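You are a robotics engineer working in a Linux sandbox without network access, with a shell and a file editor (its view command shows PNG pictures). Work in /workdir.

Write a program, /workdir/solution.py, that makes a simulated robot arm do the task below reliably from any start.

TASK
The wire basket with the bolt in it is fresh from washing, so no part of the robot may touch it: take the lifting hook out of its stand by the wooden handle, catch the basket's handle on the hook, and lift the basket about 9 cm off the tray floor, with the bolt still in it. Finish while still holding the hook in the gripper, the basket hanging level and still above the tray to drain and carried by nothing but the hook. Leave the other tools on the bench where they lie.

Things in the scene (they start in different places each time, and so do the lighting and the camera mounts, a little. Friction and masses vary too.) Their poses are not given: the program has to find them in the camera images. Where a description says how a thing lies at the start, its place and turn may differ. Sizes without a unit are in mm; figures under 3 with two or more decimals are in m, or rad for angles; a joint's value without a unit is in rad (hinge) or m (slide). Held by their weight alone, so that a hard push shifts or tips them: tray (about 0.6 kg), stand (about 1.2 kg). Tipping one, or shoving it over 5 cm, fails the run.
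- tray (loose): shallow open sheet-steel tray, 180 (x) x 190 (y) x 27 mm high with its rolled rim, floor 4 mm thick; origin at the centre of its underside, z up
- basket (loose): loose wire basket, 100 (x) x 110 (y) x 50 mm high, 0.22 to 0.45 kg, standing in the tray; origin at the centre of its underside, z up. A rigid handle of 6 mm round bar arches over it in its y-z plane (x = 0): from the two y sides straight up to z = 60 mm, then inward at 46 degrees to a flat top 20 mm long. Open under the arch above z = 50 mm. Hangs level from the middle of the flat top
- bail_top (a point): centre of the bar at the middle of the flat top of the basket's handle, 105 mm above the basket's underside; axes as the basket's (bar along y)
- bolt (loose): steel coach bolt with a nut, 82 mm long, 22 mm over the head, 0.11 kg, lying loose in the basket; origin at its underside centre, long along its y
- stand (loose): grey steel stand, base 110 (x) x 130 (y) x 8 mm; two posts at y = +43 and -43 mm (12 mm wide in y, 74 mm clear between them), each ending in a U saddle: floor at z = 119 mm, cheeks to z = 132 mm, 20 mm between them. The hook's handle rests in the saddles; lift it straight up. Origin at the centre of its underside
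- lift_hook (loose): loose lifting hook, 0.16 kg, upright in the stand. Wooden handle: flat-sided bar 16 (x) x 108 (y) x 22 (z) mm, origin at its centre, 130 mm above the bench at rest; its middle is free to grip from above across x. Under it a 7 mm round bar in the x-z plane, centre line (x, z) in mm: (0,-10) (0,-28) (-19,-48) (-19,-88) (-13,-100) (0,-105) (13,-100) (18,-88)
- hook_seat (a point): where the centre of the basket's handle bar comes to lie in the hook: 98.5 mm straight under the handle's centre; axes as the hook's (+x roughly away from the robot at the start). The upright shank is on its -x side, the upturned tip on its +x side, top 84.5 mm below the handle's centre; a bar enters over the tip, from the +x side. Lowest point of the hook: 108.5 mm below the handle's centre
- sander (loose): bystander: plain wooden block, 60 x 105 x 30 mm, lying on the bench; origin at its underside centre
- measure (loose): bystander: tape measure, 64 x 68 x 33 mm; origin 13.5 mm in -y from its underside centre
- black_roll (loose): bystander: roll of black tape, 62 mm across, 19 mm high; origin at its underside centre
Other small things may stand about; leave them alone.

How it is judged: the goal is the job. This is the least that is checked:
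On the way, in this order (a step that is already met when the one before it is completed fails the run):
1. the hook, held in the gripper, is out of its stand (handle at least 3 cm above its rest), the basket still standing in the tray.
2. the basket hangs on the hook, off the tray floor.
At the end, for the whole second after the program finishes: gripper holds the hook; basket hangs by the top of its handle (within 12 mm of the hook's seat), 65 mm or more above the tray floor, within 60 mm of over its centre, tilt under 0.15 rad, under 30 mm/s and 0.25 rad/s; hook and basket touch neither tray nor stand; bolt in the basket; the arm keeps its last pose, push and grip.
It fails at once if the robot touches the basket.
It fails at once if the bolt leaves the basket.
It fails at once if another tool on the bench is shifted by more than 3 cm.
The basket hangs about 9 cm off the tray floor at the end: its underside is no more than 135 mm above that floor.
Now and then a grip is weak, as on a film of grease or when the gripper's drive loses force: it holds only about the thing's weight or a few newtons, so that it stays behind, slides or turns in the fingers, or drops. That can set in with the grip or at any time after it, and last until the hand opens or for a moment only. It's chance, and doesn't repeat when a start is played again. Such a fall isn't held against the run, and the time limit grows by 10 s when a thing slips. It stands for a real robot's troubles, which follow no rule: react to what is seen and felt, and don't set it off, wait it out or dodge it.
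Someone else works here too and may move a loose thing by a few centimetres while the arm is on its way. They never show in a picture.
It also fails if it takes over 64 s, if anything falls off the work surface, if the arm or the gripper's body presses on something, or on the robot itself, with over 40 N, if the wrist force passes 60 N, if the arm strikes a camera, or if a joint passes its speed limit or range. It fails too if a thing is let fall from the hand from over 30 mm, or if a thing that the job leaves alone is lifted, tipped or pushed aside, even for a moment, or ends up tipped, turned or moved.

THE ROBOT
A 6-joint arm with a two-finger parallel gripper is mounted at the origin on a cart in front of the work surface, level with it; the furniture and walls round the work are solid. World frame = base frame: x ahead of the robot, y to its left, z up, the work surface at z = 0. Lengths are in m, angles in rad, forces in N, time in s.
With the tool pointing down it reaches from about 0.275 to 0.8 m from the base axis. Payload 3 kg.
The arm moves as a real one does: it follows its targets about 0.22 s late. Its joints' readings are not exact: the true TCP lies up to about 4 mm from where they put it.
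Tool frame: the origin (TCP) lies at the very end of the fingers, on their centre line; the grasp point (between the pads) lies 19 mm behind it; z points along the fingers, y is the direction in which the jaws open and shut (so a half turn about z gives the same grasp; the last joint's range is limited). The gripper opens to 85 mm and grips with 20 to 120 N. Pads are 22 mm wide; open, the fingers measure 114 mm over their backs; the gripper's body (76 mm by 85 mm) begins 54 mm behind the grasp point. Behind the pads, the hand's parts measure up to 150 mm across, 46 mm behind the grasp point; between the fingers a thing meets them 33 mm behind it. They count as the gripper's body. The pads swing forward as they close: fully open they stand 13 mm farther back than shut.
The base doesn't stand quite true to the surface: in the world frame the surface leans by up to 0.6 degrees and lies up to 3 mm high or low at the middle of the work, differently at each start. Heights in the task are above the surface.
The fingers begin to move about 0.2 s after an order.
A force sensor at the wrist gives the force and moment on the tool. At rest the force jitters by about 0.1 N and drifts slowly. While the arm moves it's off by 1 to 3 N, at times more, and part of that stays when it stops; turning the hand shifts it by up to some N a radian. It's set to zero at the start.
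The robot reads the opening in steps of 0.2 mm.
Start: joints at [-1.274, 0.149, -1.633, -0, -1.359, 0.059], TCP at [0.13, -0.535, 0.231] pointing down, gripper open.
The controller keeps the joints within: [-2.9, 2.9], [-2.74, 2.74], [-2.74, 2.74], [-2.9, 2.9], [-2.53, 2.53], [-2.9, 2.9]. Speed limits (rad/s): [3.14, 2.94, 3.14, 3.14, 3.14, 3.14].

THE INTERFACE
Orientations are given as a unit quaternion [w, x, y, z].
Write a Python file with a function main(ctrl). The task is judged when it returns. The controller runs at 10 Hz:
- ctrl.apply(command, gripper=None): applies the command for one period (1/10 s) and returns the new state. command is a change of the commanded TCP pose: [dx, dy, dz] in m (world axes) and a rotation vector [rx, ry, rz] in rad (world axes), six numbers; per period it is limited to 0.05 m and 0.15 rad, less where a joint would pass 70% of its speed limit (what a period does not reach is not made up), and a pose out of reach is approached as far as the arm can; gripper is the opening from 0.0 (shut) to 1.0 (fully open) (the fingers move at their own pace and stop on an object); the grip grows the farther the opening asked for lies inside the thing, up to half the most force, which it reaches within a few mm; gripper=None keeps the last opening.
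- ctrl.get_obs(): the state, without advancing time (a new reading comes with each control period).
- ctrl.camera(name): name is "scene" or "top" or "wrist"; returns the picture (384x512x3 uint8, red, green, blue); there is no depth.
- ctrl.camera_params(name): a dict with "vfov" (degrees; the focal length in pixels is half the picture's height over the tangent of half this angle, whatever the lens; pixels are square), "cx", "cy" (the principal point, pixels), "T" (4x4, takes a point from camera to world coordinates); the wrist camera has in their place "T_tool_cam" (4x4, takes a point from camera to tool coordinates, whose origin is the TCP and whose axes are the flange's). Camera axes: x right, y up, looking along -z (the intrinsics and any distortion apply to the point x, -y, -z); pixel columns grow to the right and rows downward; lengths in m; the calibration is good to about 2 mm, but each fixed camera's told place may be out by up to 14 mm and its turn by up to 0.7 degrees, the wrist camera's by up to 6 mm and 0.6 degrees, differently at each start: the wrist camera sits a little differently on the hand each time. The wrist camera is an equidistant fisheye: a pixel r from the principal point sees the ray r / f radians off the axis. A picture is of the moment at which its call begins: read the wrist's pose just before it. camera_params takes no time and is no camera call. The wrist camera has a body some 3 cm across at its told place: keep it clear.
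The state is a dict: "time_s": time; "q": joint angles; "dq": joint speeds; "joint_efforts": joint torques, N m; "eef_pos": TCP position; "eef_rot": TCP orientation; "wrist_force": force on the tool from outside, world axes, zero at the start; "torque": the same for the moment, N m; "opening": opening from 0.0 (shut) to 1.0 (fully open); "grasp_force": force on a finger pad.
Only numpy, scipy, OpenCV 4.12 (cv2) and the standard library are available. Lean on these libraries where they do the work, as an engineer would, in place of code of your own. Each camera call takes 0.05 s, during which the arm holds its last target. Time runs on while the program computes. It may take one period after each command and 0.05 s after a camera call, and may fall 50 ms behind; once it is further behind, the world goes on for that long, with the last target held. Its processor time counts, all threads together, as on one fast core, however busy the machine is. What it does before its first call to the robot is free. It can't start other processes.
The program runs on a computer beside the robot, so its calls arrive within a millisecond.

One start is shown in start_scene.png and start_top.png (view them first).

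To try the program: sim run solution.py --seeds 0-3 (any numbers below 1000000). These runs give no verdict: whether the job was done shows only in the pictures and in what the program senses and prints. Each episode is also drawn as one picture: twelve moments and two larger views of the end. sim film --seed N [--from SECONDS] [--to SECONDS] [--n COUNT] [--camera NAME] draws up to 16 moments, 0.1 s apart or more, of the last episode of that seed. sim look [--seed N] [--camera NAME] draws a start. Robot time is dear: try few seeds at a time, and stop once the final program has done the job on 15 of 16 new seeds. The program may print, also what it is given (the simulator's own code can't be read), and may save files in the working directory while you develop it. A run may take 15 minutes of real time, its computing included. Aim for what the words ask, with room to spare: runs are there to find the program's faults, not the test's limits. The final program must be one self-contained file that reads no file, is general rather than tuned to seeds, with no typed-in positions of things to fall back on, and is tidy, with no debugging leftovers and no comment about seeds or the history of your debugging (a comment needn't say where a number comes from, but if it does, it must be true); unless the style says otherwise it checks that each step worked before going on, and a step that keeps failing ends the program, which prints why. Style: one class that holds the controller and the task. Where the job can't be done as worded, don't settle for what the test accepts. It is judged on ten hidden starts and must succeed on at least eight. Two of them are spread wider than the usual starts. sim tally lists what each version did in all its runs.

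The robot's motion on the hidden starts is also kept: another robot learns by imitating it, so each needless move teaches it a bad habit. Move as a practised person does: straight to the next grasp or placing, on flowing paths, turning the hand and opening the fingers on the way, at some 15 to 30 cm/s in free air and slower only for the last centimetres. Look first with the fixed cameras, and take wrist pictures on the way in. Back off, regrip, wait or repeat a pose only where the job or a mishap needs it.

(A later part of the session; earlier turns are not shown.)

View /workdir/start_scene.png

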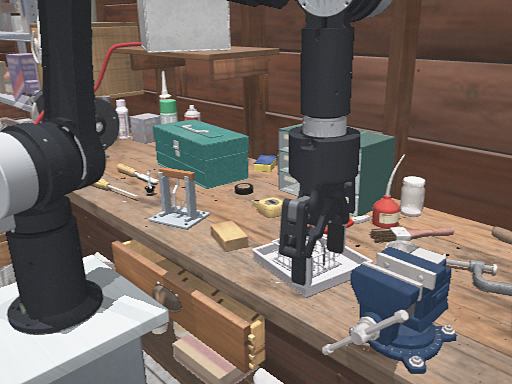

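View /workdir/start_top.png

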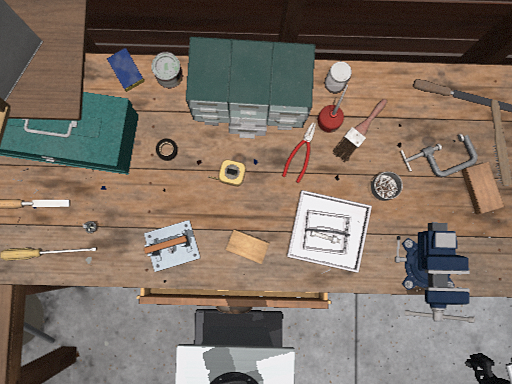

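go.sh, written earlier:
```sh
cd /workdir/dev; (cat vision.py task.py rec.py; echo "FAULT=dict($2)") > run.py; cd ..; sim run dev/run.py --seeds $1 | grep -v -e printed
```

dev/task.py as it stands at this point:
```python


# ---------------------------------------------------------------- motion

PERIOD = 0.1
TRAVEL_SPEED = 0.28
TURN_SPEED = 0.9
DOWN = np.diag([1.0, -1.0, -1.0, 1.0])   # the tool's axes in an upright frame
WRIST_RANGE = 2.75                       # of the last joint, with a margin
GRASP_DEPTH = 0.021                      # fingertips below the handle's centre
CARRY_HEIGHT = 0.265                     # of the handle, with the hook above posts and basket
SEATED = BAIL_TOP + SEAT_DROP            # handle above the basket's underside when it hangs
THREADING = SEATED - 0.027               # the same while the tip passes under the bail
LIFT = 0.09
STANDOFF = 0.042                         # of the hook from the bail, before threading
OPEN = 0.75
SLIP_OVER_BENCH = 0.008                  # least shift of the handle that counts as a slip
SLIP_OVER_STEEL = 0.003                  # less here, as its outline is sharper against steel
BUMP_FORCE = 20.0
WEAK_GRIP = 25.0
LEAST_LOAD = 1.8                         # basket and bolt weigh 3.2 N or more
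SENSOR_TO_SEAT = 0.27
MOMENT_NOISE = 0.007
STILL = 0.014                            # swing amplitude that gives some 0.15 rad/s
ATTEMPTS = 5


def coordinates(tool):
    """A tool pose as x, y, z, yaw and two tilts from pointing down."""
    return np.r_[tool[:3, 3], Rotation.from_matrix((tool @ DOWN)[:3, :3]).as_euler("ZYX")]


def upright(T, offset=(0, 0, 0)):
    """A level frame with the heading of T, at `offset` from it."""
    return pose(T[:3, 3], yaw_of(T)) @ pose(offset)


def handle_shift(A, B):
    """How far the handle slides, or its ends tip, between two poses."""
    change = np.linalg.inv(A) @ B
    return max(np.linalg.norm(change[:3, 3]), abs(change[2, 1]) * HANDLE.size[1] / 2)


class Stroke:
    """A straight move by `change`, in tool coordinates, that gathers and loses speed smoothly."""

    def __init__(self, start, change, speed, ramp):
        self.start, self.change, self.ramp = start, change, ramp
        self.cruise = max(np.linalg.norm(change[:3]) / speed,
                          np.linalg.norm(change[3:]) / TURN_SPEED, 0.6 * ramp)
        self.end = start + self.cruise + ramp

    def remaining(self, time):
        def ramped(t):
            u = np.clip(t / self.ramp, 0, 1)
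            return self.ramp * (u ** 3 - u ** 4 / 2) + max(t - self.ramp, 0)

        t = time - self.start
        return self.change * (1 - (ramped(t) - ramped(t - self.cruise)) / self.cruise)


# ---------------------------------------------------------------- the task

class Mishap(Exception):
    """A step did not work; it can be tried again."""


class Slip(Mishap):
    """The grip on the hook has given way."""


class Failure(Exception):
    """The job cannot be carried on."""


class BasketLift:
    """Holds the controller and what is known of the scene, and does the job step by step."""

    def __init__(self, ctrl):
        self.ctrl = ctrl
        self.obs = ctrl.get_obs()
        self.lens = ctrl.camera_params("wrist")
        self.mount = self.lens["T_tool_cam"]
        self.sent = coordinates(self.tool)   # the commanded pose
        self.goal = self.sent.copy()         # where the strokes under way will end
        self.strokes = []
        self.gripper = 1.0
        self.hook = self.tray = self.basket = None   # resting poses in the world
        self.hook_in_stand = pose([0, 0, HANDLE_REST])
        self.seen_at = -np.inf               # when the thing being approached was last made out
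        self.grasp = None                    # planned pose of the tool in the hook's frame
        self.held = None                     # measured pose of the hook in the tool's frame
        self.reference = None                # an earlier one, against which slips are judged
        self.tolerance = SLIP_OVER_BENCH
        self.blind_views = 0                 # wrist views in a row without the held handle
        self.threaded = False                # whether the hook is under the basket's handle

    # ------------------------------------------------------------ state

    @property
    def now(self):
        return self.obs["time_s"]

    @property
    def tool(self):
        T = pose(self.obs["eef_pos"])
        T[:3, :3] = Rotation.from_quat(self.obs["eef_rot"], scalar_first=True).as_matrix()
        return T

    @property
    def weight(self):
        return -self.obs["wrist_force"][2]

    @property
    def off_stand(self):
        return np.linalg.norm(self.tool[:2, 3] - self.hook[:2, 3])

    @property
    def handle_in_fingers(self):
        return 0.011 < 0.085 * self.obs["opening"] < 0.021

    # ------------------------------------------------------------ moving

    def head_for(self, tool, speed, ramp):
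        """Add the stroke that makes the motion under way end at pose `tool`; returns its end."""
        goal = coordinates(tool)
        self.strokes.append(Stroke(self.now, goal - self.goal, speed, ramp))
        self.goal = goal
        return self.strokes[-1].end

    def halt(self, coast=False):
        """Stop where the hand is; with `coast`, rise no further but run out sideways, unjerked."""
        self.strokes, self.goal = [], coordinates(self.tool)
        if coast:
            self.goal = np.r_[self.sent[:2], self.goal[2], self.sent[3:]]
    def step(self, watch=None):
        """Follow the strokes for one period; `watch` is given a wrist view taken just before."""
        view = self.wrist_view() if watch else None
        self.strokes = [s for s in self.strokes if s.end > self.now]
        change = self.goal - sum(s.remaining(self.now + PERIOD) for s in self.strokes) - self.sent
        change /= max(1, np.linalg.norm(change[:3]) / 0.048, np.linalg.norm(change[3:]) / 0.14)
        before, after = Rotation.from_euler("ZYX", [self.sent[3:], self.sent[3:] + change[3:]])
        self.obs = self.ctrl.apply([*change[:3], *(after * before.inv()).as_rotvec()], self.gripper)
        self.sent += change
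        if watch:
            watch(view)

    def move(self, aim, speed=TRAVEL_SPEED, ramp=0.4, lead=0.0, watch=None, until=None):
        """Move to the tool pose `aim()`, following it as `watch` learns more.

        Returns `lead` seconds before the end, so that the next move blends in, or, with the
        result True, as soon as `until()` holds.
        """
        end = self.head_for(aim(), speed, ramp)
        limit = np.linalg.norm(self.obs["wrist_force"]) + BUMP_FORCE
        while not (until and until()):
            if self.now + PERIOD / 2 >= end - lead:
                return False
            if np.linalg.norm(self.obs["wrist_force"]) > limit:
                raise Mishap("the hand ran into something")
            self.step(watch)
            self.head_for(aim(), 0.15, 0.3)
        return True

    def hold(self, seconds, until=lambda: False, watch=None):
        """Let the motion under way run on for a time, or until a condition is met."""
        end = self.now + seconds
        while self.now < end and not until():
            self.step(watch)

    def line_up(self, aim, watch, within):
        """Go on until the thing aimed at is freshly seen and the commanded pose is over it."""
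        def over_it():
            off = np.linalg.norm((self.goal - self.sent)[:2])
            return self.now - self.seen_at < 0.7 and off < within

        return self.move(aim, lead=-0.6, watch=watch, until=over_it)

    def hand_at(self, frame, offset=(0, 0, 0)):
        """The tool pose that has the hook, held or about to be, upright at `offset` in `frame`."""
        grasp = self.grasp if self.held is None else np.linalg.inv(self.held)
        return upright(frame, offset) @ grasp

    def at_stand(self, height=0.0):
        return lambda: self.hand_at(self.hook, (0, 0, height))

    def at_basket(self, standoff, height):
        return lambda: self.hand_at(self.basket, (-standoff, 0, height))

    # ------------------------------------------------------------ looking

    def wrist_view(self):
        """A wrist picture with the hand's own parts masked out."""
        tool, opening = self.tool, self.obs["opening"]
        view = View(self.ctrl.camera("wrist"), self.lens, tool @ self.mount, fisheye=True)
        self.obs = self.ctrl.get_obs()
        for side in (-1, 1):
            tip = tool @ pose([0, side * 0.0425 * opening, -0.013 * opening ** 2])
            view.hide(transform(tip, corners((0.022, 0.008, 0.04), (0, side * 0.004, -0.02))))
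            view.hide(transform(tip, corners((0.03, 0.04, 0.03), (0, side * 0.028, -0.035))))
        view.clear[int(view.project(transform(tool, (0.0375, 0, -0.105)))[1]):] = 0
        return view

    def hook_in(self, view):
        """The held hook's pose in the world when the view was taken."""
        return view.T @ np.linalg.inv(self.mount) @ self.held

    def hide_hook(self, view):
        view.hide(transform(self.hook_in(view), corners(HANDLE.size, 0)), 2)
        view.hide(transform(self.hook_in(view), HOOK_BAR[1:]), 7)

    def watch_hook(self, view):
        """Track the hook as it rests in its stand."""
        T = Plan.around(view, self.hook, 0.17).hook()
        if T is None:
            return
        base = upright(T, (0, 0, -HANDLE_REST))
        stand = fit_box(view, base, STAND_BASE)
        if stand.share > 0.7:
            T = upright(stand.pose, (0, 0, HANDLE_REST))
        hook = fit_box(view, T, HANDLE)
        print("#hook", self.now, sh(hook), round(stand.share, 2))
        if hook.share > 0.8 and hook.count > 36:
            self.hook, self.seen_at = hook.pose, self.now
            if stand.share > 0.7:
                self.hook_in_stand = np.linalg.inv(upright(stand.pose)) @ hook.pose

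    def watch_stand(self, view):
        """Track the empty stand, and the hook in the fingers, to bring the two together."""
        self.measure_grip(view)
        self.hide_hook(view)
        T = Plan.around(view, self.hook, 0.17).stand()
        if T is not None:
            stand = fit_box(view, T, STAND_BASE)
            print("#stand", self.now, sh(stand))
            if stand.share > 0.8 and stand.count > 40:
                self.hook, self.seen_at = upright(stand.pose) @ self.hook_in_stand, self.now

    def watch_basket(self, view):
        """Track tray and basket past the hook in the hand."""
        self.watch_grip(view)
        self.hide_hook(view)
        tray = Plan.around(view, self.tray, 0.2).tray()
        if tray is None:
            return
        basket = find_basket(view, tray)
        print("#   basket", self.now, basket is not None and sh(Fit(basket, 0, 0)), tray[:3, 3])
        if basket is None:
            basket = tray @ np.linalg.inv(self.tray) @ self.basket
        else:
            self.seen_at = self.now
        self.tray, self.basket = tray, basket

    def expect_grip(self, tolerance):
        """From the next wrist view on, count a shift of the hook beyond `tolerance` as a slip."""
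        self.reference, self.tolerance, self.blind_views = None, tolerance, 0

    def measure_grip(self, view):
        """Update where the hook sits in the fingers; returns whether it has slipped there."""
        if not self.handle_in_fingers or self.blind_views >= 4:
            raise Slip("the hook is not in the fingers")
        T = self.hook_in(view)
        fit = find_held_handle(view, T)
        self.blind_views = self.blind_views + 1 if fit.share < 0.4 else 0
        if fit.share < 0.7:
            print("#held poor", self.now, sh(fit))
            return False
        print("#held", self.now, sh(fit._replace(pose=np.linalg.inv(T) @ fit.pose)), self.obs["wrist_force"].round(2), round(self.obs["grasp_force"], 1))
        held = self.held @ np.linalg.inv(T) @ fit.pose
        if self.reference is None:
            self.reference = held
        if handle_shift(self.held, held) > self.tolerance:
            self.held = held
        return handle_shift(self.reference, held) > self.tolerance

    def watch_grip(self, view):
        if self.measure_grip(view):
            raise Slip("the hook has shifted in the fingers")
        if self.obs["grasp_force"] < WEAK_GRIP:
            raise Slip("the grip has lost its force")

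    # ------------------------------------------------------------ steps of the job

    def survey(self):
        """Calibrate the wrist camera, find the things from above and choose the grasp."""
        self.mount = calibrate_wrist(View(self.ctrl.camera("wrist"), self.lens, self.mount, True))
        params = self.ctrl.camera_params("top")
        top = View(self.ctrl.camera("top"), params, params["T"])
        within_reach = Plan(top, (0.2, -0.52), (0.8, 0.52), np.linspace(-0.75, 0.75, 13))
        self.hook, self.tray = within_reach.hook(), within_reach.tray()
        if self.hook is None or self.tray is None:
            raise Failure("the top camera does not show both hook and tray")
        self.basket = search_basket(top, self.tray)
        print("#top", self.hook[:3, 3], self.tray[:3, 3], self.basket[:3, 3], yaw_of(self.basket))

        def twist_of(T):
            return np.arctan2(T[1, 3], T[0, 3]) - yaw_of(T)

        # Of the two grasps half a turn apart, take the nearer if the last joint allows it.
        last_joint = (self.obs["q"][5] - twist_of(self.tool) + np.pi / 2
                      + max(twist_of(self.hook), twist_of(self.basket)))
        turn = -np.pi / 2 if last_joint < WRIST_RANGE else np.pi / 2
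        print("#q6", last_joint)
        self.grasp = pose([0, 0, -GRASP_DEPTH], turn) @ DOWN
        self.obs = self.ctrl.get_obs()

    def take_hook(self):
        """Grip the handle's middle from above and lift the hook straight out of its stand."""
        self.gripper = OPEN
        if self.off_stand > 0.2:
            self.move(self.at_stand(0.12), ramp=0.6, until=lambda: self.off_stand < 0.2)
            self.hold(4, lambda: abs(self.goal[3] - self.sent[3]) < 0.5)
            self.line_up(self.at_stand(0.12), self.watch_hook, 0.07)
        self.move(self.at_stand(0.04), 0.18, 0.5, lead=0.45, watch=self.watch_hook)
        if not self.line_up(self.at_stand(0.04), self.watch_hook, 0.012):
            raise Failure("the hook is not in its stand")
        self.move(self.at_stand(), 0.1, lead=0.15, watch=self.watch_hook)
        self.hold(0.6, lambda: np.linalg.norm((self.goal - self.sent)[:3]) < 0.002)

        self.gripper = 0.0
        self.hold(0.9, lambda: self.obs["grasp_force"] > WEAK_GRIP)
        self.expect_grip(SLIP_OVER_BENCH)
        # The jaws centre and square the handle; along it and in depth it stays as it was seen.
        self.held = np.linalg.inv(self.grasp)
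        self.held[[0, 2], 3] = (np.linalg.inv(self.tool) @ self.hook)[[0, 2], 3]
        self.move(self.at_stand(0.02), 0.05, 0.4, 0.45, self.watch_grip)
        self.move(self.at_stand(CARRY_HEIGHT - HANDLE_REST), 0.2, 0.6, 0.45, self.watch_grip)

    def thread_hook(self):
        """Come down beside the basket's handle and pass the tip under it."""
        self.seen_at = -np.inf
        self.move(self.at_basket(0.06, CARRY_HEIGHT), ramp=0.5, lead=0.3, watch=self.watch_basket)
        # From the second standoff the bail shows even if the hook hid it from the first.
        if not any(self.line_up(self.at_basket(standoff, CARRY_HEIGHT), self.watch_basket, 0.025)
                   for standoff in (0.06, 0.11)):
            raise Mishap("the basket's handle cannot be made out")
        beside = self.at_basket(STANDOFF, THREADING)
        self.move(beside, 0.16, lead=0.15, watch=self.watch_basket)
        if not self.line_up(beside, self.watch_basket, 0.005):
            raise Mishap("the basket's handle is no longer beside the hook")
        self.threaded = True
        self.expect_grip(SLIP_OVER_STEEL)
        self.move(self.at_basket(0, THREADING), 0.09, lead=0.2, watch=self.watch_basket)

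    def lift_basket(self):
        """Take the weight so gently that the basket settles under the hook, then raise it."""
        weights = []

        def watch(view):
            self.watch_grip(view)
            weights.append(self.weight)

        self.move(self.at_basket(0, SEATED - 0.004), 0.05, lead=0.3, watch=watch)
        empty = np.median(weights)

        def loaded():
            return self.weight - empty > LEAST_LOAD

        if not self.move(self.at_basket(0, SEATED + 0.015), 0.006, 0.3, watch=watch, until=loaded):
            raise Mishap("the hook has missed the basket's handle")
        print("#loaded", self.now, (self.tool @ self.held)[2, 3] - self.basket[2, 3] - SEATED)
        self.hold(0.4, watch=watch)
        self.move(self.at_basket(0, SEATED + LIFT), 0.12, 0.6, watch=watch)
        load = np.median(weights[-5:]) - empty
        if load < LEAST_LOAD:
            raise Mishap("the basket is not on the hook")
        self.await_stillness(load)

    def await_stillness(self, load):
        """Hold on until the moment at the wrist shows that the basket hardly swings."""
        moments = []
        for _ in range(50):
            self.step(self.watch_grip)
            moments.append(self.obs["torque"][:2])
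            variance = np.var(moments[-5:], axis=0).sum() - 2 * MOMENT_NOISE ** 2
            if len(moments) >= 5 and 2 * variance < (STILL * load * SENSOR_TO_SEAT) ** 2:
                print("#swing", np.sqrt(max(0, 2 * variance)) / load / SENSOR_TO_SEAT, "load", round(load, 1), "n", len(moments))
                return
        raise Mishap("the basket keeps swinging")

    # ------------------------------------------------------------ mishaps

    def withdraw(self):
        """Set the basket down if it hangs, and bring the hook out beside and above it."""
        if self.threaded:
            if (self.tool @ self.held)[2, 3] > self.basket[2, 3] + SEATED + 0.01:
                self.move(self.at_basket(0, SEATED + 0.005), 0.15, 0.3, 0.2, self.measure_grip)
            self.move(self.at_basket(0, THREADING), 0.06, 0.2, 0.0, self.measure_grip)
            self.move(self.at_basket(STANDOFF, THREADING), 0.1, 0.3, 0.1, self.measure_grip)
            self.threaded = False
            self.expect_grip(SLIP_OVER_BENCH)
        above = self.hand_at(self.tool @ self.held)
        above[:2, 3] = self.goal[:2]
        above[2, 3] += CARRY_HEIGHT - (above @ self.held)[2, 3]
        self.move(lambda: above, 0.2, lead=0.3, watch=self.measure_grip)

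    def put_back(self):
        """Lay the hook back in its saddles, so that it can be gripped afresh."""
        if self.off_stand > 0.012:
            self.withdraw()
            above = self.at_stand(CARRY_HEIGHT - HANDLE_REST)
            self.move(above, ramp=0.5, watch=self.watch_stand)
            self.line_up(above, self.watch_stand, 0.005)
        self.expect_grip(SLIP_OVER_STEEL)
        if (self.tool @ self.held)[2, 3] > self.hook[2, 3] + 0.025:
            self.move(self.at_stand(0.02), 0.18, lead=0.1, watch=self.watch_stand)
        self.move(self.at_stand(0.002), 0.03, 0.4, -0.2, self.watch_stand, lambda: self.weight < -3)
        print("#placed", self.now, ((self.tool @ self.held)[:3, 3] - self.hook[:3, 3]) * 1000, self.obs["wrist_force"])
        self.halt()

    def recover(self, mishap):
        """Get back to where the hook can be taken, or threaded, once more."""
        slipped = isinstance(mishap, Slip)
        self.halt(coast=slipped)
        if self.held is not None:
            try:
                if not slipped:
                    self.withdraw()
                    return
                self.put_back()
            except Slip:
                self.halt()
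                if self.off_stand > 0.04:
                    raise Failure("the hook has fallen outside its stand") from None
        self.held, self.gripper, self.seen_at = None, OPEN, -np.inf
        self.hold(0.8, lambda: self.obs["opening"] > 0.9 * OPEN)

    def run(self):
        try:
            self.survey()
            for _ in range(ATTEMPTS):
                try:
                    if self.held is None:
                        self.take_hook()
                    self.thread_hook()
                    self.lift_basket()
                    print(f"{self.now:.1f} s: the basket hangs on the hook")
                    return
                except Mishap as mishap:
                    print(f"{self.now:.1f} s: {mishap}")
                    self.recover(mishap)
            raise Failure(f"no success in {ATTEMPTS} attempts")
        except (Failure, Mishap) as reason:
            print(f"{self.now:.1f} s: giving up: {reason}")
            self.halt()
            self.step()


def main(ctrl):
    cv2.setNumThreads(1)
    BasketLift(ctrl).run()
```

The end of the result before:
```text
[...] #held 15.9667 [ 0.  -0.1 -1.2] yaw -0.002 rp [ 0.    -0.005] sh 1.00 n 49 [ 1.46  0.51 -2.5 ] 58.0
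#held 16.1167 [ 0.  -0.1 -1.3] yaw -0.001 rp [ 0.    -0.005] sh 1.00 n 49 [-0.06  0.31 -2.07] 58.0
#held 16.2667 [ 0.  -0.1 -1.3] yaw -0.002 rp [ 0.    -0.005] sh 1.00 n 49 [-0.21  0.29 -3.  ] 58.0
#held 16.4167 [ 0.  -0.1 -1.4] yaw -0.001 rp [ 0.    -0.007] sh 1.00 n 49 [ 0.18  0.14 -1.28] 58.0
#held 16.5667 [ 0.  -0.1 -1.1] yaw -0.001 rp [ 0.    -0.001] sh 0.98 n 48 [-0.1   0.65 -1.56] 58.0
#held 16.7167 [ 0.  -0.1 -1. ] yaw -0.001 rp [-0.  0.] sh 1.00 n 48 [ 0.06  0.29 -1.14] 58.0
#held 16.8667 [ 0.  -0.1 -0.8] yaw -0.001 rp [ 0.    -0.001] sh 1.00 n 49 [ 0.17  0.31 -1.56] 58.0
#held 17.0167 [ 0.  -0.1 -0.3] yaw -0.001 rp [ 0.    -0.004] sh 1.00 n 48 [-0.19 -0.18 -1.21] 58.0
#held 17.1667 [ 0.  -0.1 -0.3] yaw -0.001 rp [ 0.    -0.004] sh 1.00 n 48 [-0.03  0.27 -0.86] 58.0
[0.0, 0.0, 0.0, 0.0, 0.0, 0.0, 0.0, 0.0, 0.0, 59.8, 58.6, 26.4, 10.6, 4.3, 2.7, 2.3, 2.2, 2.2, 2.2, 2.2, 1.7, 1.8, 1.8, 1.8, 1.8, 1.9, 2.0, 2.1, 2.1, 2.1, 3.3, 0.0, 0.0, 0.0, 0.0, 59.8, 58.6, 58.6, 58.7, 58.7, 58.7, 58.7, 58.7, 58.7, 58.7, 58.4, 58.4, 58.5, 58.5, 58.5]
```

```bash
cd /workdir/dev; sed -i 's/if self.off_stand > 0.04:/if self.off_stand > 0.15:/' task.py; sh go.sh 18 "open=22,at=1.55,dur=.35,shift=(.045,.035)"; f=$(ls -t ../data/*.txt|head -1); grep -v -e '#   w' $f | cut -c1-125 | sed -n '1,50p'
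cat > build.sh <<'E'
cd /workdir/dev; cat vision.py task.py | grep -v 'print("#' > ../solution.py
E
sh build.sh; cat ../solution.py | sed -n '290,$p'; awk 'length>100' ../solution.py
```

```text
seed 18: ran (18.75 s, 0.25 s of it while the program computed)
  peaks (forces smoothed over 0.04 s; joint_speed as a share of its limit): {'wrist_N': 10.96, 'joint_speed': 0.29}
    /workdir/data/r3796 6.3 s: the grip has lost its force
    17.3 s: the basket hangs on the hook
seed 18 drawn, picture: /workdir/pics/film_30_18.png
1 run
#top [0.53 0.2  0.13] [ 0.4907 -0.2591 -0.0152] [ 0.5013 -0.2531 -0.0112] -0.13130207447294415
#q6 2.2404908853162837
#hook 3.2417 [480.  159.2 130.1] yaw -0.254 rp [-0.  0.] sh 0.86 n 37 0.94
#hook 3.3917 [480.  159.2 129.6] yaw -0.259 rp [-0. -0.] sh 0.88 n 49 0.94
#hook 3.5417 [480.  159.7 129.1] yaw -0.260 rp [-0.  0.] sh 0.95 n 53 0.93
#hook 3.6917 [479.7 159.4 129.1] yaw -0.260 rp [-0.  0.] sh 0.95 n 53 0.93
#hook 3.8417 [478.9 158.7 128.2] yaw -0.260 rp [ 0. -0.] sh 0.96 n 54 0.92
#hook 3.9917 [478.7 158.3 128.3] yaw -0.260 rp [-0. -0.] sh 0.96 n 54 0.93
#hook 4.1417 [478.4 157.9 128.1] yaw -0.259 rp [0. 0.] sh 0.96 n 54 0.93
#hook 4.2917 [478.7 158.  128.3] yaw -0.259 rp [0. 0.] sh 0.96 n 54 0.92
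#hook 4.4417 [478.7 158.  128.8] yaw -0.259 rp [0. 0.] sh 0.93 n 52 0.92
#held 5.2917 [0.1 0.1 0.4] yaw -0.005 rp [-0.     0.002] sh 0.89 n 57 [-0.86  2.17 10.53] 59.4
#held 5.4417 [0.1 0.1 0.3] yaw -0.005 rp [ 0.    -0.002] sh 0.88 n 56 [-0.9   2.27 10.71] 59.4
#held 5.5917 [0.1 0.  0.7] yaw -0.004 rp [-0.     0.005] sh 0.91 n 59 [-0.88  2.19 10.83] 59.4
#held 5.7417 [0.1 0.1 0.5] yaw -0.005 rp [-0.  0.] sh 0.88 n 56 [ 2.3  -1.11 -2.79] 58.5
#held 5.8917 [0.1 0.  0.3] yaw -0.005 rp [ 0.    -0.003] sh 0.88 n 56 [-0.98  0.38 -2.39] 58.6
#held 6.0417 [0.1 0.1 0.2] yaw -0.005 rp [ 0.    -0.005] sh 0.83 n 55 [ 0.66  1.66 -2.17] 58.6
#held 6.1917 [0.1 0.1 0.2] yaw -0.005 rp [ 0.    -0.007] sh 0.89 n 58 [-0.    0.27 -2.66] 58.6
#held 6.3417 [0.1 0.  0.4] yaw -0.005 rp [ 0.    -0.003] sh 0.86 n 56 [-1.51 -0.07 -0.27] 0.0
6.3 s: the grip has lost its force
#hook 7.1417 [478.7 158.3 129.4] yaw -0.262 rp [0. 0.] sh 0.98 n 55 0.92
#hook 7.2917 [478.8 158.4 129. ] yaw -0.262 rp [0. 0.] sh 0.98 n 55 0.92
#hook 7.4417 [479.  158.2 128.9] yaw -0.263 rp [0. 0.] sh 1.00 n 56 0.92
#hook 7.5917 [478.9 158.5 128.8] yaw -0.262 rp [0. 0.] sh 0.96 n 54 0.92
#hook 7.7417 [478.7 158.4 128.2] yaw -0.263 rp [0. 0.] sh 1.00 n 56 0.92
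#hook 7.8917 [478.8 158.5 128.4] yaw -0.263 rp [0. 0.] sh 1.00 n 56 0.92
#held 8.7417 [0.1 0.2 0.9] yaw -0.004 rp [-0.     0.006] sh 0.91 n 58 [-0.71  0.22  9.08] 59.2
#held 8.8917 [0.1 0.2 0.8] yaw -0.004 rp [-0.     0.002] sh 0.86 n 56 [-0.63  0.27  8.96] 59.2
#held 9.0417 [0.1 0.2 0.8] yaw -0.004 rp [-0.     0.002] sh 0.89 n 57 [-0.57  0.28  9.  ] 59.2
#held 9.1917 [0.1 0.2 0.8] yaw -0.004 rp [-0.     0.004] sh 0.89 n 57 [-0.18 -0.66 -2.38] 58.4
#held 9.3417 [0.1 0.1 1.2] yaw -0.004 rp [-0.     0.007] sh 0.91 n 58 [ 0.83  0.52 -1.2 ] 58.5
#held 9.4917 [0.1 0.1 1.2] yaw -0.004 rp [-0.     0.006] sh 0.88 n 57 [-0.1   0.18 -2.48] 58.5
#held 9.6417 [0.1 0.2 0.8] yaw -0.004 rp [ 0.    -0.005] sh 0.86 n 55 [ 1.27 -0.49 -1.48] 58.5
#held 9.7917 [0.1 0.2 0.8] yaw -0.004 rp [ 0.    -0.005] sh 0.87 n 55 [-0.35  1.68 -2.12] 58.5
#held 9.9417 [0.1 0.2 1. ] yaw -0.004 rp [-0.     0.002] sh 0.87 n 55 [ 1.26  0.13 -0.55] 58.6
#held 10.0917 [0.1 0.2 0.9] yaw -0.004 rp [ 0.    -0.002] sh 0.87 n 55 [ 0.81  1.05 -0.49] 58.6
#held 10.2417 [0.1 0.2 0.7] yaw -0.005 rp [ 0.    -0.003] sh 0.87 n 55 [ 0.04  1.21 -2.31] 58.6
#held 10.3917 [0.1 0.2 0.4] yaw -0.005 rp [ 0.    -0.013] sh 0.91 n 58 [-1.01  0.77 -0.42] 58.6
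#held 10.5417 [0.1 0.2 0.9] yaw -0.005 rp [ 0.    -0.005] sh 0.87 n 55 [ 0.75  0.76 -1.1 ] 58.6
#held 10.6917 [0.1 0.2 0.1] yaw -0.005 rp [ 0.    -0.004] sh 0.88 n 57 [-0.49  0.13 -0.97] 58.5
#held 10.8417 [0.1 0.3 0.2] yaw -0.005 rp [ 0.    -0.013] sh 0.86 n 56 [ 0.81  1.32 -1.49] 58.5
#held 10.9917 [0.  0.3 1. ] yaw -0.004 rp [-0.     0.015] sh 0.86 n 56 [ 0.96  0.42 -3.18] 58.5
#held 11.1417 [0.  0.3 0.3] yaw -0.003 rp [-0.     0.003] sh 0.88 n 57 [ 1.08 -0.02 -1.91] 58.5
#held 11.2917 [0.  0.  1.1] yaw -0.003 rp [-0.     0.004] sh 0.89 n 58 [ 0.74  0.59 -0.46] 58.5
#held 11.4417 [0.  0.2 0.3] yaw -0.002 rp [ 0.    -0.014] sh 0.84 n 53 [-0.01  0.07 -0.02] 58.5
#held 11.5917 [0.  0.2 0. ] yaw -0.003 rp [ 0.    -0.014] sh 0.86 n 56 [ 1.4   0.83 -0.14] 58.5
#held 11.7417 [0.  0.2 1. ] yaw -0.003 rp [-0.     0.001] sh 0.86 n 54 [ 0.75  1.39 -1.8 ] 58.5
#held 11.8917 [ 0.1  0.3 -0.2] yaw -0.004 rp [ 0.    -0.015] sh 0.84 n 53 [-0.41  0.6  -1.59] 58.5
#held 12.0417 [0.  0.2 0.9] yaw -0.003 rp [-0.     0.003] sh 0.86 n 56 [ 0.98  0.25 -0.95] 58.5
#held 12.1917 [0.1 0.3 0.5] yaw -0.003 rp [ 0.    -0.008] sh 0.83 n 52 [ 0.43 -0.4  -1.01] 58.5

def find_held_handle(view, T):
    """Fit the handle near pose T or, failing that, where it may have slid or tipped to."""
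    expected = fit_box(view, T, HANDLE, IN_FINGERS, 0.002)
    if expected.share < 0.6:
        for drop, tip in ((0.015, 0), (0.005, 0.4), (0.005, -0.4)):
            fit = fit_box(view, T @ twist([0, 0, -drop, tip, 0, 0]), HANDLE, IN_FINGERS, 0.002)
            if fit.share > 0.85:
                return fit
    return expected


def search_basket(view, tray):
    """The basket's rough pose in the tray: first by its dark handle, then also by its rim."""
    scale = view.pixels_per_metre(transform(tray, [0, 0, 0.08]))

    def ridges(operation, width):
        size = 2 * int(width * scale / 2) + 3
        return cv2.morphologyEx(view.light, operation, np.ones((size, size), np.uint8))

    dark = cv2.GaussianBlur(ridges(cv2.MORPH_BLACKHAT, 0.016), (0, 0), 0.0015 * scale)
    light = cv2.GaussianBlur(np.minimum(ridges(cv2.MORPH_TOPHAT, 0.004) / 0.2, 1), (0, 0), 0.8)

    def at(points, T, shifts):
        return view.project(transform(T, points) + (shifts @ T[:3, :3].T)[:, None])

    def mean(values, pixels):
        clear = sample(view.clear, pixels)
        return (values * clear).mean(1) / (clear.mean(1) + 0.15)

    def handle_score(T, shifts):
        pixels = at(BAIL_LINES.points[::2], T, shifts)
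        return mean(sample(dark, pixels), pixels)

    def full_score(T, shifts):
        rim = at(RIM_LINES.points[::2], T, shifts)
        on, off = (at(BAIL[[0, -1]] * [1, stretch, 1], T, shifts) for stretch in (1, 1.11))
        ends = np.clip(sample(view.light, off) - sample(view.light, on), 0, 0.5)
        return handle_score(T, shifts) + mean(sample(light, rim), rim) + mean(ends, off)

    def fits_in_tray(T, shifts):
        rim = transform(np.linalg.inv(tray) @ T, RIM + shifts[:, None])
        return (np.abs(rim[..., :2]) < (0.087, 0.092)).all((1, 2))

    def best(score, centre, xs, ys, yaws):
        shifts = np.array(list(product(xs, ys, [0])))
        turned = [centre @ pose(0, yaw) for yaw in yaws]
        scores = np.array([score(T, shifts) * fits_in_tray(T, shifts) for T in turned])
        k, i = np.unravel_index(scores.argmax(), scores.shape)
        return turned[k] @ pose(shifts[i])

    rough = best(handle_score, tray @ pose([0, 0, TRAY_FLOOR]), np.linspace(-0.04, 0.04, 41),
                 np.linspace(-0.03, 0.03, 7), np.linspace(-0.6, 0.6, 25))
    return best(full_score, rough, np.linspace(-0.003, 0.003, 5), np.linspace(-0.03, 0.03, 41),
                np.linspace(-0.075, 0.075, 7))


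def find_basket(view, tray):
    """The basket's pose on the tray's floor, or None unless most of its handle is made out."""
    fit = fit_pose(view, search_basket(view, tray), BASKET, SLIDING, (3, 2))
    weights = match_lines(view, fit.pose, BAIL_LINES, 1.5)[:, 7]
    bail_seen = weights.sum() > max(0.45 * len(BAIL_LINES.points), 0.75 * len(weights))
    return fit.pose if bail_seen and fit.share > 0.42 else None


def calibrate_wrist(view):
    """The wrist camera's pose on the tool, from the open fingers in a view in tool axes."""
    model = []
    for side in (-1, 1):
        edges = np.array([[(7, 42.5, -13), (-7, 42.5, -13)], [(-11, 42.5, -18), (-11, 42.5, -32)],
                          [(11, 43.5, -15), (11, 48.5, -15)]]) * [1, side, 1] / 1000
        pad = Box(None, (0, side * 0.046, -0.03), 0, 0)
        model.append(Lines(*sample_segments(edges, 0.001), 0, "outline", pad))
    contrast = cv2.morphologyEx(cv2.blur(view.light, (3, 3)), cv2.MORPH_GRADIENT, np.ones((3, 3)))
    shifts = np.array(list(product(np.linspace(-0.008, 0.008, 17), repeat=3)))
    pixels = view.project(np.vstack([lines.points for lines in model]) + shifts[:, None])
    rough = pose(shifts[sample(np.minimum(contrast, 0.6), pixels).mean(1).argmax()])
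    fit = fit_pose(view, rough, model, (0.002, 0.002, 0.002, 0, 0, 0), (3, 2))
    return np.linalg.inv(fit.pose) @ view.T if fit.share > 0.55 else view.T


# ---------------------------------------------------------------- motion

PERIOD = 0.1
TRAVEL_SPEED = 0.28
TURN_SPEED = 0.9
DOWN = np.diag([1.0, -1.0, -1.0, 1.0])   # the tool's axes in an upright frame
WRIST_RANGE = 2.75                       # of the last joint, with a margin
GRASP_DEPTH = 0.021                      # fingertips below the handle's centre
CARRY_HEIGHT = 0.265                     # of the handle, with the hook above posts and basket
SEATED = BAIL_TOP + SEAT_DROP            # handle above the basket's underside when it hangs
THREADING = SEATED - 0.027               # the same while the tip passes under the bail
LIFT = 0.09
STANDOFF = 0.042                         # of the hook from the bail, before threading
OPEN = 0.75
SLIP_OVER_BENCH = 0.008                  # least shift of the handle that counts as a slip
SLIP_OVER_STEEL = 0.003                  # less here, as its outline is sharper against steel
BUMP_FORCE = 20.0
WEAK_GRIP = 25.0
LEAST_LOAD = 1.8                         # basket and bolt weigh 3.2 N or more
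SENSOR_TO_SEAT = 0.27
MOMENT_NOISE = 0.007
STILL = 0.014                            # swing amplitude that gives some 0.15 rad/s
ATTEMPTS = 5


def coordinates(tool):
    """A tool pose as x, y, z, yaw and two tilts from pointing down."""
    return np.r_[tool[:3, 3], Rotation.from_matrix((tool @ DOWN)[:3, :3]).as_euler("ZYX")]


def upright(T, offset=(0, 0, 0)):
    """A level frame with the heading of T, at `offset` from it."""
    return pose(T[:3, 3], yaw_of(T)) @ pose(offset)


def handle_shift(A, B):
    """How far the handle slides, or its ends tip, between two poses."""
    change = np.linalg.inv(A) @ B
    return max(np.linalg.norm(change[:3, 3]), abs(change[2, 1]) * HANDLE.size[1] / 2)


class Stroke:
    """A straight move by `change`, in tool coordinates, that gathers and loses speed smoothly."""

    def __init__(self, start, change, speed, ramp):
        self.start, self.change, self.ramp = start, change, ramp
        self.cruise = max(np.linalg.norm(change[:3]) / speed,
                          np.linalg.norm(change[3:]) / TURN_SPEED, 0.6 * ramp)
        self.end = start + self.cruise + ramp

    def remaining(self, time):
        def ramped(t):
            u = np.clip(t / self.ramp, 0, 1)
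            return self.ramp * (u ** 3 - u ** 4 / 2) + max(t - self.ramp, 0)

        t = time - self.start
        return self.change * (1 - (ramped(t) - ramped(t - self.cruise)) / self.cruise)


# ---------------------------------------------------------------- the task

class Mishap(Exception):
    """A step did not work; it can be tried again."""


class Slip(Mishap):
    """The grip on the hook has given way."""


class Failure(Exception):
    """The job cannot be carried on."""


class BasketLift:
    """Holds the controller and what is known of the scene, and does the job step by step."""

    def __init__(self, ctrl):
        self.ctrl = ctrl
        self.obs = ctrl.get_obs()
        self.lens = ctrl.camera_params("wrist")
        self.mount = self.lens["T_tool_cam"]
        self.sent = coordinates(self.tool)   # the commanded pose
        self.goal = self.sent.copy()         # where the strokes under way will end
        self.strokes = []
        self.gripper = 1.0
        self.hook = self.tray = self.basket = None   # resting poses in the world
        self.hook_in_stand = pose([0, 0, HANDLE_REST])
        self.seen_at = -np.inf               # when the thing being approached was last made out
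        self.grasp = None                    # planned pose of the tool in the hook's frame
        self.held = None                     # measured pose of the hook in the tool's frame
        self.reference = None                # an earlier one, against which slips are judged
        self.tolerance = SLIP_OVER_BENCH
        self.blind_views = 0                 # wrist views in a row without the held handle
        self.threaded = False                # whether the hook is under the basket's handle

    # ------------------------------------------------------------ state

    @property
    def now(self):
        return self.obs["time_s"]

    @property
    def tool(self):
        T = pose(self.obs["eef_pos"])
        T[:3, :3] = Rotation.from_quat(self.obs["eef_rot"], scalar_first=True).as_matrix()
        return T

    @property
    def weight(self):
        return -self.obs["wrist_force"][2]

    @property
    def off_stand(self):
        return np.linalg.norm(self.tool[:2, 3] - self.hook[:2, 3])

    @property
    def handle_in_fingers(self):
        return 0.011 < 0.085 * self.obs["opening"] < 0.021

    # ------------------------------------------------------------ moving

    def head_for(self, tool, speed, ramp):
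        """Add the stroke that makes the motion under way end at pose `tool`; returns its end."""
        goal = coordinates(tool)
        self.strokes.append(Stroke(self.now, goal - self.goal, speed, ramp))
        self.goal = goal
        return self.strokes[-1].end

    def halt(self, coast=False):
        """Stop where the hand is; with `coast`, rise no further but run out sideways, unjerked."""
        self.strokes, self.goal = [], coordinates(self.tool)
        if coast:
            self.goal = np.r_[self.sent[:2], self.goal[2], self.sent[3:]]
    def step(self, watch=None):
        """Follow the strokes for one period; `watch` is given a wrist view taken just before."""
        view = self.wrist_view() if watch else None
        self.strokes = [s for s in self.strokes if s.end > self.now]
        change = self.goal - sum(s.remaining(self.now + PERIOD) for s in self.strokes) - self.sent
        change /= max(1, np.linalg.norm(change[:3]) / 0.048, np.linalg.norm(change[3:]) / 0.14)
        before, after = Rotation.from_euler("ZYX", [self.sent[3:], self.sent[3:] + change[3:]])
        self.obs = self.ctrl.apply([*change[:3], *(after * before.inv()).as_rotvec()], self.gripper)
        self.sent += change
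        if watch:
            watch(view)

    def move(self, aim, speed=TRAVEL_SPEED, ramp=0.4, lead=0.0, watch=None, until=None):
        """Move to the tool pose `aim()`, following it as `watch` learns more.

        Returns `lead` seconds before the end, so that the next move blends in, or, with the
        result True, as soon as `until()` holds.
        """
        end = self.head_for(aim(), speed, ramp)
        limit = np.linalg.norm(self.obs["wrist_force"]) + BUMP_FORCE
        while not (until and until()):
            if self.now + PERIOD / 2 >= end - lead:
                return False
            if np.linalg.norm(self.obs["wrist_force"]) > limit:
                raise Mishap("the hand ran into something")
            self.step(watch)
            self.head_for(aim(), 0.15, 0.3)
        return True

    def hold(self, seconds, until=lambda: False, watch=None):
        """Let the motion under way run on for a time, or until a condition is met."""
        end = self.now + seconds
        while self.now < end and not until():
            self.step(watch)

    def line_up(self, aim, watch, within):
        """Go on until the thing aimed at is freshly seen and the commanded pose is over it."""
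        def over_it():
            off = np.linalg.norm((self.goal - self.sent)[:2])
            return self.now - self.seen_at < 0.7 and off < within

        return self.move(aim, lead=-0.6, watch=watch, until=over_it)

    def hand_at(self, frame, offset=(0, 0, 0)):
        """The tool pose that has the hook, held or about to be, upright at `offset` in `frame`."""
        grasp = self.grasp if self.held is None else np.linalg.inv(self.held)
        return upright(frame, offset) @ grasp

    def at_stand(self, height=0.0):
        return lambda: self.hand_at(self.hook, (0, 0, height))

    def at_basket(self, standoff, height):
        return lambda: self.hand_at(self.basket, (-standoff, 0, height))

    # ------------------------------------------------------------ looking

    def wrist_view(self):
        """A wrist picture with the hand's own parts masked out."""
        tool, opening = self.tool, self.obs["opening"]
        view = View(self.ctrl.camera("wrist"), self.lens, tool @ self.mount, fisheye=True)
        self.obs = self.ctrl.get_obs()
        for side in (-1, 1):
            tip = tool @ pose([0, side * 0.0425 * opening, -0.013 * opening ** 2])
            view.hide(transform(tip, corners((0.022, 0.008, 0.04), (0, side * 0.004, -0.02))))
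            view.hide(transform(tip, corners((0.03, 0.04, 0.03), (0, side * 0.028, -0.035))))
        view.clear[int(view.project(transform(tool, (0.0375, 0, -0.105)))[1]):] = 0
        return view

    def hook_in(self, view):
        """The held hook's pose in the world when the view was taken."""
        return view.T @ np.linalg.inv(self.mount) @ self.held

    def hide_hook(self, view):
        view.hide(transform(self.hook_in(view), corners(HANDLE.size, 0)), 2)
        view.hide(transform(self.hook_in(view), HOOK_BAR[1:]), 7)

    def watch_hook(self, view):
        """Track the hook as it rests in its stand."""
        T = Plan.around(view, self.hook, 0.17).hook()
        if T is None:
            return
        base = upright(T, (0, 0, -HANDLE_REST))
        stand = fit_box(view, base, STAND_BASE)
        if stand.share > 0.7:
            T = upright(stand.pose, (0, 0, HANDLE_REST))
        hook = fit_box(view, T, HANDLE)
        if hook.share > 0.8 and hook.count > 36:
            self.hook, self.seen_at = hook.pose, self.now
            if stand.share > 0.7:
                self.hook_in_stand = np.linalg.inv(upright(stand.pose)) @ hook.pose

    def watch_stand(self, view):
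        """Track the empty stand, and the hook in the fingers, to bring the two together."""
        self.measure_grip(view)
        self.hide_hook(view)
        T = Plan.around(view, self.hook, 0.17).stand()
        if T is not None:
            stand = fit_box(view, T, STAND_BASE)
            if stand.share > 0.8 and stand.count > 40:
                self.hook, self.seen_at = upright(stand.pose) @ self.hook_in_stand, self.now

    def watch_basket(self, view):
        """Track tray and basket past the hook in the hand."""
        self.watch_grip(view)
        self.hide_hook(view)
        tray = Plan.around(view, self.tray, 0.2).tray()
        if tray is None:
            return
        basket = find_basket(view, tray)
        if basket is None:
            basket = tray @ np.linalg.inv(self.tray) @ self.basket
        else:
            self.seen_at = self.now
        self.tray, self.basket = tray, basket

    def expect_grip(self, tolerance):
        """From the next wrist view on, count a shift of the hook beyond `tolerance` as a slip."""
        self.reference, self.tolerance, self.blind_views = None, tolerance, 0

    def measure_grip(self, view):
        """Update where the hook sits in the fingers; returns whether it has slipped there."""
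        if not self.handle_in_fingers or self.blind_views >= 4:
            raise Slip("the hook is not in the fingers")
        T = self.hook_in(view)
        fit = find_held_handle(view, T)
        self.blind_views = self.blind_views + 1 if fit.share < 0.4 else 0
        if fit.share < 0.7:
            return False
        held = self.held @ np.linalg.inv(T) @ fit.pose
        if self.reference is None:
            self.reference = held
        if handle_shift(self.held, held) > self.tolerance:
            self.held = held
        return handle_shift(self.reference, held) > self.tolerance

    def watch_grip(self, view):
        if self.measure_grip(view):
            raise Slip("the hook has shifted in the fingers")
        if self.obs["grasp_force"] < WEAK_GRIP:
            raise Slip("the grip has lost its force")

    # ------------------------------------------------------------ steps of the job

    def survey(self):
        """Calibrate the wrist camera, find the things from above and choose the grasp."""
        self.mount = calibrate_wrist(View(self.ctrl.camera("wrist"), self.lens, self.mount, True))
        params = self.ctrl.camera_params("top")
        top = View(self.ctrl.camera("top"), params, params["T"])
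        within_reach = Plan(top, (0.2, -0.52), (0.8, 0.52), np.linspace(-0.75, 0.75, 13))
        self.hook, self.tray = within_reach.hook(), within_reach.tray()
        if self.hook is None or self.tray is None:
            raise Failure("the top camera does not show both hook and tray")
        self.basket = search_basket(top, self.tray)

        def twist_of(T):
            return np.arctan2(T[1, 3], T[0, 3]) - yaw_of(T)

        # Of the two grasps half a turn apart, take the nearer if the last joint allows it.
        last_joint = (self.obs["q"][5] - twist_of(self.tool) + np.pi / 2
                      + max(twist_of(self.hook), twist_of(self.basket)))
        turn = -np.pi / 2 if last_joint < WRIST_RANGE else np.pi / 2
        self.grasp = pose([0, 0, -GRASP_DEPTH], turn) @ DOWN
        self.obs = self.ctrl.get_obs()

    def take_hook(self):
        """Grip the handle's middle from above and lift the hook straight out of its stand."""
        self.gripper = OPEN
        if self.off_stand > 0.2:
            self.move(self.at_stand(0.12), ramp=0.6, until=lambda: self.off_stand < 0.2)
            self.hold(4, lambda: abs(self.goal[3] - self.sent[3]) < 0.5)
            self.line_up(self.at_stand(0.12), self.watch_hook, 0.07)
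        self.move(self.at_stand(0.04), 0.18, 0.5, lead=0.45, watch=self.watch_hook)
        if not self.line_up(self.at_stand(0.04), self.watch_hook, 0.012):
            raise Failure("the hook is not in its stand")
        self.move(self.at_stand(), 0.1, lead=0.15, watch=self.watch_hook)
        self.hold(0.6, lambda: np.linalg.norm((self.goal - self.sent)[:3]) < 0.002)

        self.gripper = 0.0
        self.hold(0.9, lambda: self.obs["grasp_force"] > WEAK_GRIP)
        self.expect_grip(SLIP_OVER_BENCH)
        # The jaws centre and square the handle; along it and in depth it stays as it was seen.
        self.held = np.linalg.inv(self.grasp)
        self.held[[0, 2], 3] = (np.linalg.inv(self.tool) @ self.hook)[[0, 2], 3]
        self.move(self.at_stand(0.02), 0.05, 0.4, 0.45, self.watch_grip)
        self.move(self.at_stand(CARRY_HEIGHT - HANDLE_REST), 0.2, 0.6, 0.45, self.watch_grip)

    def thread_hook(self):
        """Come down beside the basket's handle and pass the tip under it."""
        self.seen_at = -np.inf
        self.move(self.at_basket(0.06, CARRY_HEIGHT), ramp=0.5, lead=0.3, watch=self.watch_basket)
        # From the second standoff the bail shows even if the hook hid it from the first.
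        if not any(self.line_up(self.at_basket(standoff, CARRY_HEIGHT), self.watch_basket, 0.025)
                   for standoff in (0.06, 0.11)):
            raise Mishap("the basket's handle cannot be made out")
        beside = self.at_basket(STANDOFF, THREADING)
        self.move(beside, 0.16, lead=0.15, watch=self.watch_basket)
        if not self.line_up(beside, self.watch_basket, 0.005):
            raise Mishap("the basket's handle is no longer beside the hook")
        self.threaded = True
        self.expect_grip(SLIP_OVER_STEEL)
        self.move(self.at_basket(0, THREADING), 0.09, lead=0.2, watch=self.watch_basket)

    def lift_basket(self):
        """Take the weight so gently that the basket settles under the hook, then raise it."""
        weights = []

        def watch(view):
            self.watch_grip(view)
            weights.append(self.weight)

        self.move(self.at_basket(0, SEATED - 0.004), 0.05, lead=0.3, watch=watch)
        empty = np.median(weights)

        def loaded():
            return self.weight - empty > LEAST_LOAD

        if not self.move(self.at_basket(0, SEATED + 0.015), 0.006, 0.3, watch=watch, until=loaded):
            raise Mishap("the hook has missed the basket's handle")
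        self.hold(0.4, watch=watch)
        self.move(self.at_basket(0, SEATED + LIFT), 0.12, 0.6, watch=watch)
        load = np.median(weights[-5:]) - empty
        if load < LEAST_LOAD:
            raise Mishap("the basket is not on the hook")
        self.await_stillness(load)

    def await_stillness(self, load):
        """Hold on until the moment at the wrist shows that the basket hardly swings."""
        moments = []
        for _ in range(50):
            self.step(self.watch_grip)
            moments.append(self.obs["torque"][:2])
            variance = np.var(moments[-5:], axis=0).sum() - 2 * MOMENT_NOISE ** 2
            if len(moments) >= 5 and 2 * variance < (STILL * load * SENSOR_TO_SEAT) ** 2:
                return
        raise Mishap("the basket keeps swinging")

    # ------------------------------------------------------------ mishaps

    def withdraw(self):
        """Set the basket down if it hangs, and bring the hook out beside and above it."""
        if self.threaded:
            if (self.tool @ self.held)[2, 3] > self.basket[2, 3] + SEATED + 0.01:
                self.move(self.at_basket(0, SEATED + 0.005), 0.15, 0.3, 0.2, self.measure_grip)
            self.move(self.at_basket(0, THREADING), 0.06, 0.2, 0.0, self.measure_grip)
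            self.move(self.at_basket(STANDOFF, THREADING), 0.1, 0.3, 0.1, self.measure_grip)
            self.threaded = False
            self.expect_grip(SLIP_OVER_BENCH)
        above = self.hand_at(self.tool @ self.held)
        above[:2, 3] = self.goal[:2]
        above[2, 3] += CARRY_HEIGHT - (above @ self.held)[2, 3]
        self.move(lambda: above, 0.2, lead=0.3, watch=self.measure_grip)

    def put_back(self):
        """Lay the hook back in its saddles, so that it can be gripped afresh."""
        if self.off_stand > 0.012:
            self.withdraw()
            above = self.at_stand(CARRY_HEIGHT - HANDLE_REST)
            self.move(above, ramp=0.5, watch=self.watch_stand)
            self.line_up(above, self.watch_stand, 0.005)
        self.expect_grip(SLIP_OVER_STEEL)
        if (self.tool @ self.held)[2, 3] > self.hook[2, 3] + 0.025:
            self.move(self.at_stand(0.02), 0.18, lead=0.1, watch=self.watch_stand)
        self.move(self.at_stand(0.002), 0.03, 0.4, -0.2, self.watch_stand, lambda: self.weight < -3)
        self.halt()

    def recover(self, mishap):
        """Get back to where the hook can be taken, or threaded, once more."""
        slipped = isinstance(mishap, Slip)
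        self.halt(coast=slipped)
        if self.held is not None:
            try:
                if not slipped:
                    self.withdraw()
                    return
                self.put_back()
            except Slip:
                self.halt()
                if self.off_stand > 0.15:
                    raise Failure("the hook has fallen outside its stand") from None
        self.held, self.gripper, self.seen_at = None, OPEN, -np.inf
        self.hold(0.8, lambda: self.obs["opening"] > 0.9 * OPEN)

    def run(self):
        try:
            self.survey()
            for _ in range(ATTEMPTS):
                try:
                    if self.held is None:
                        self.take_hook()
                    self.thread_hook()
                    self.lift_basket()
                    print(f"{self.now:.1f} s: the basket hangs on the hook")
                    return
                except Mishap as mishap:
                    print(f"{self.now:.1f} s: {mishap}")
                    self.recover(mishap)
            raise Failure(f"no success in {ATTEMPTS} attempts")
        except (Failure, Mishap) as reason:
            print(f"{self.now:.1f} s: giving up: {reason}")
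            self.halt()
            self.step()


def main(ctrl):
    cv2.setNumThreads(1)
    BasketLift(ctrl).run()
```

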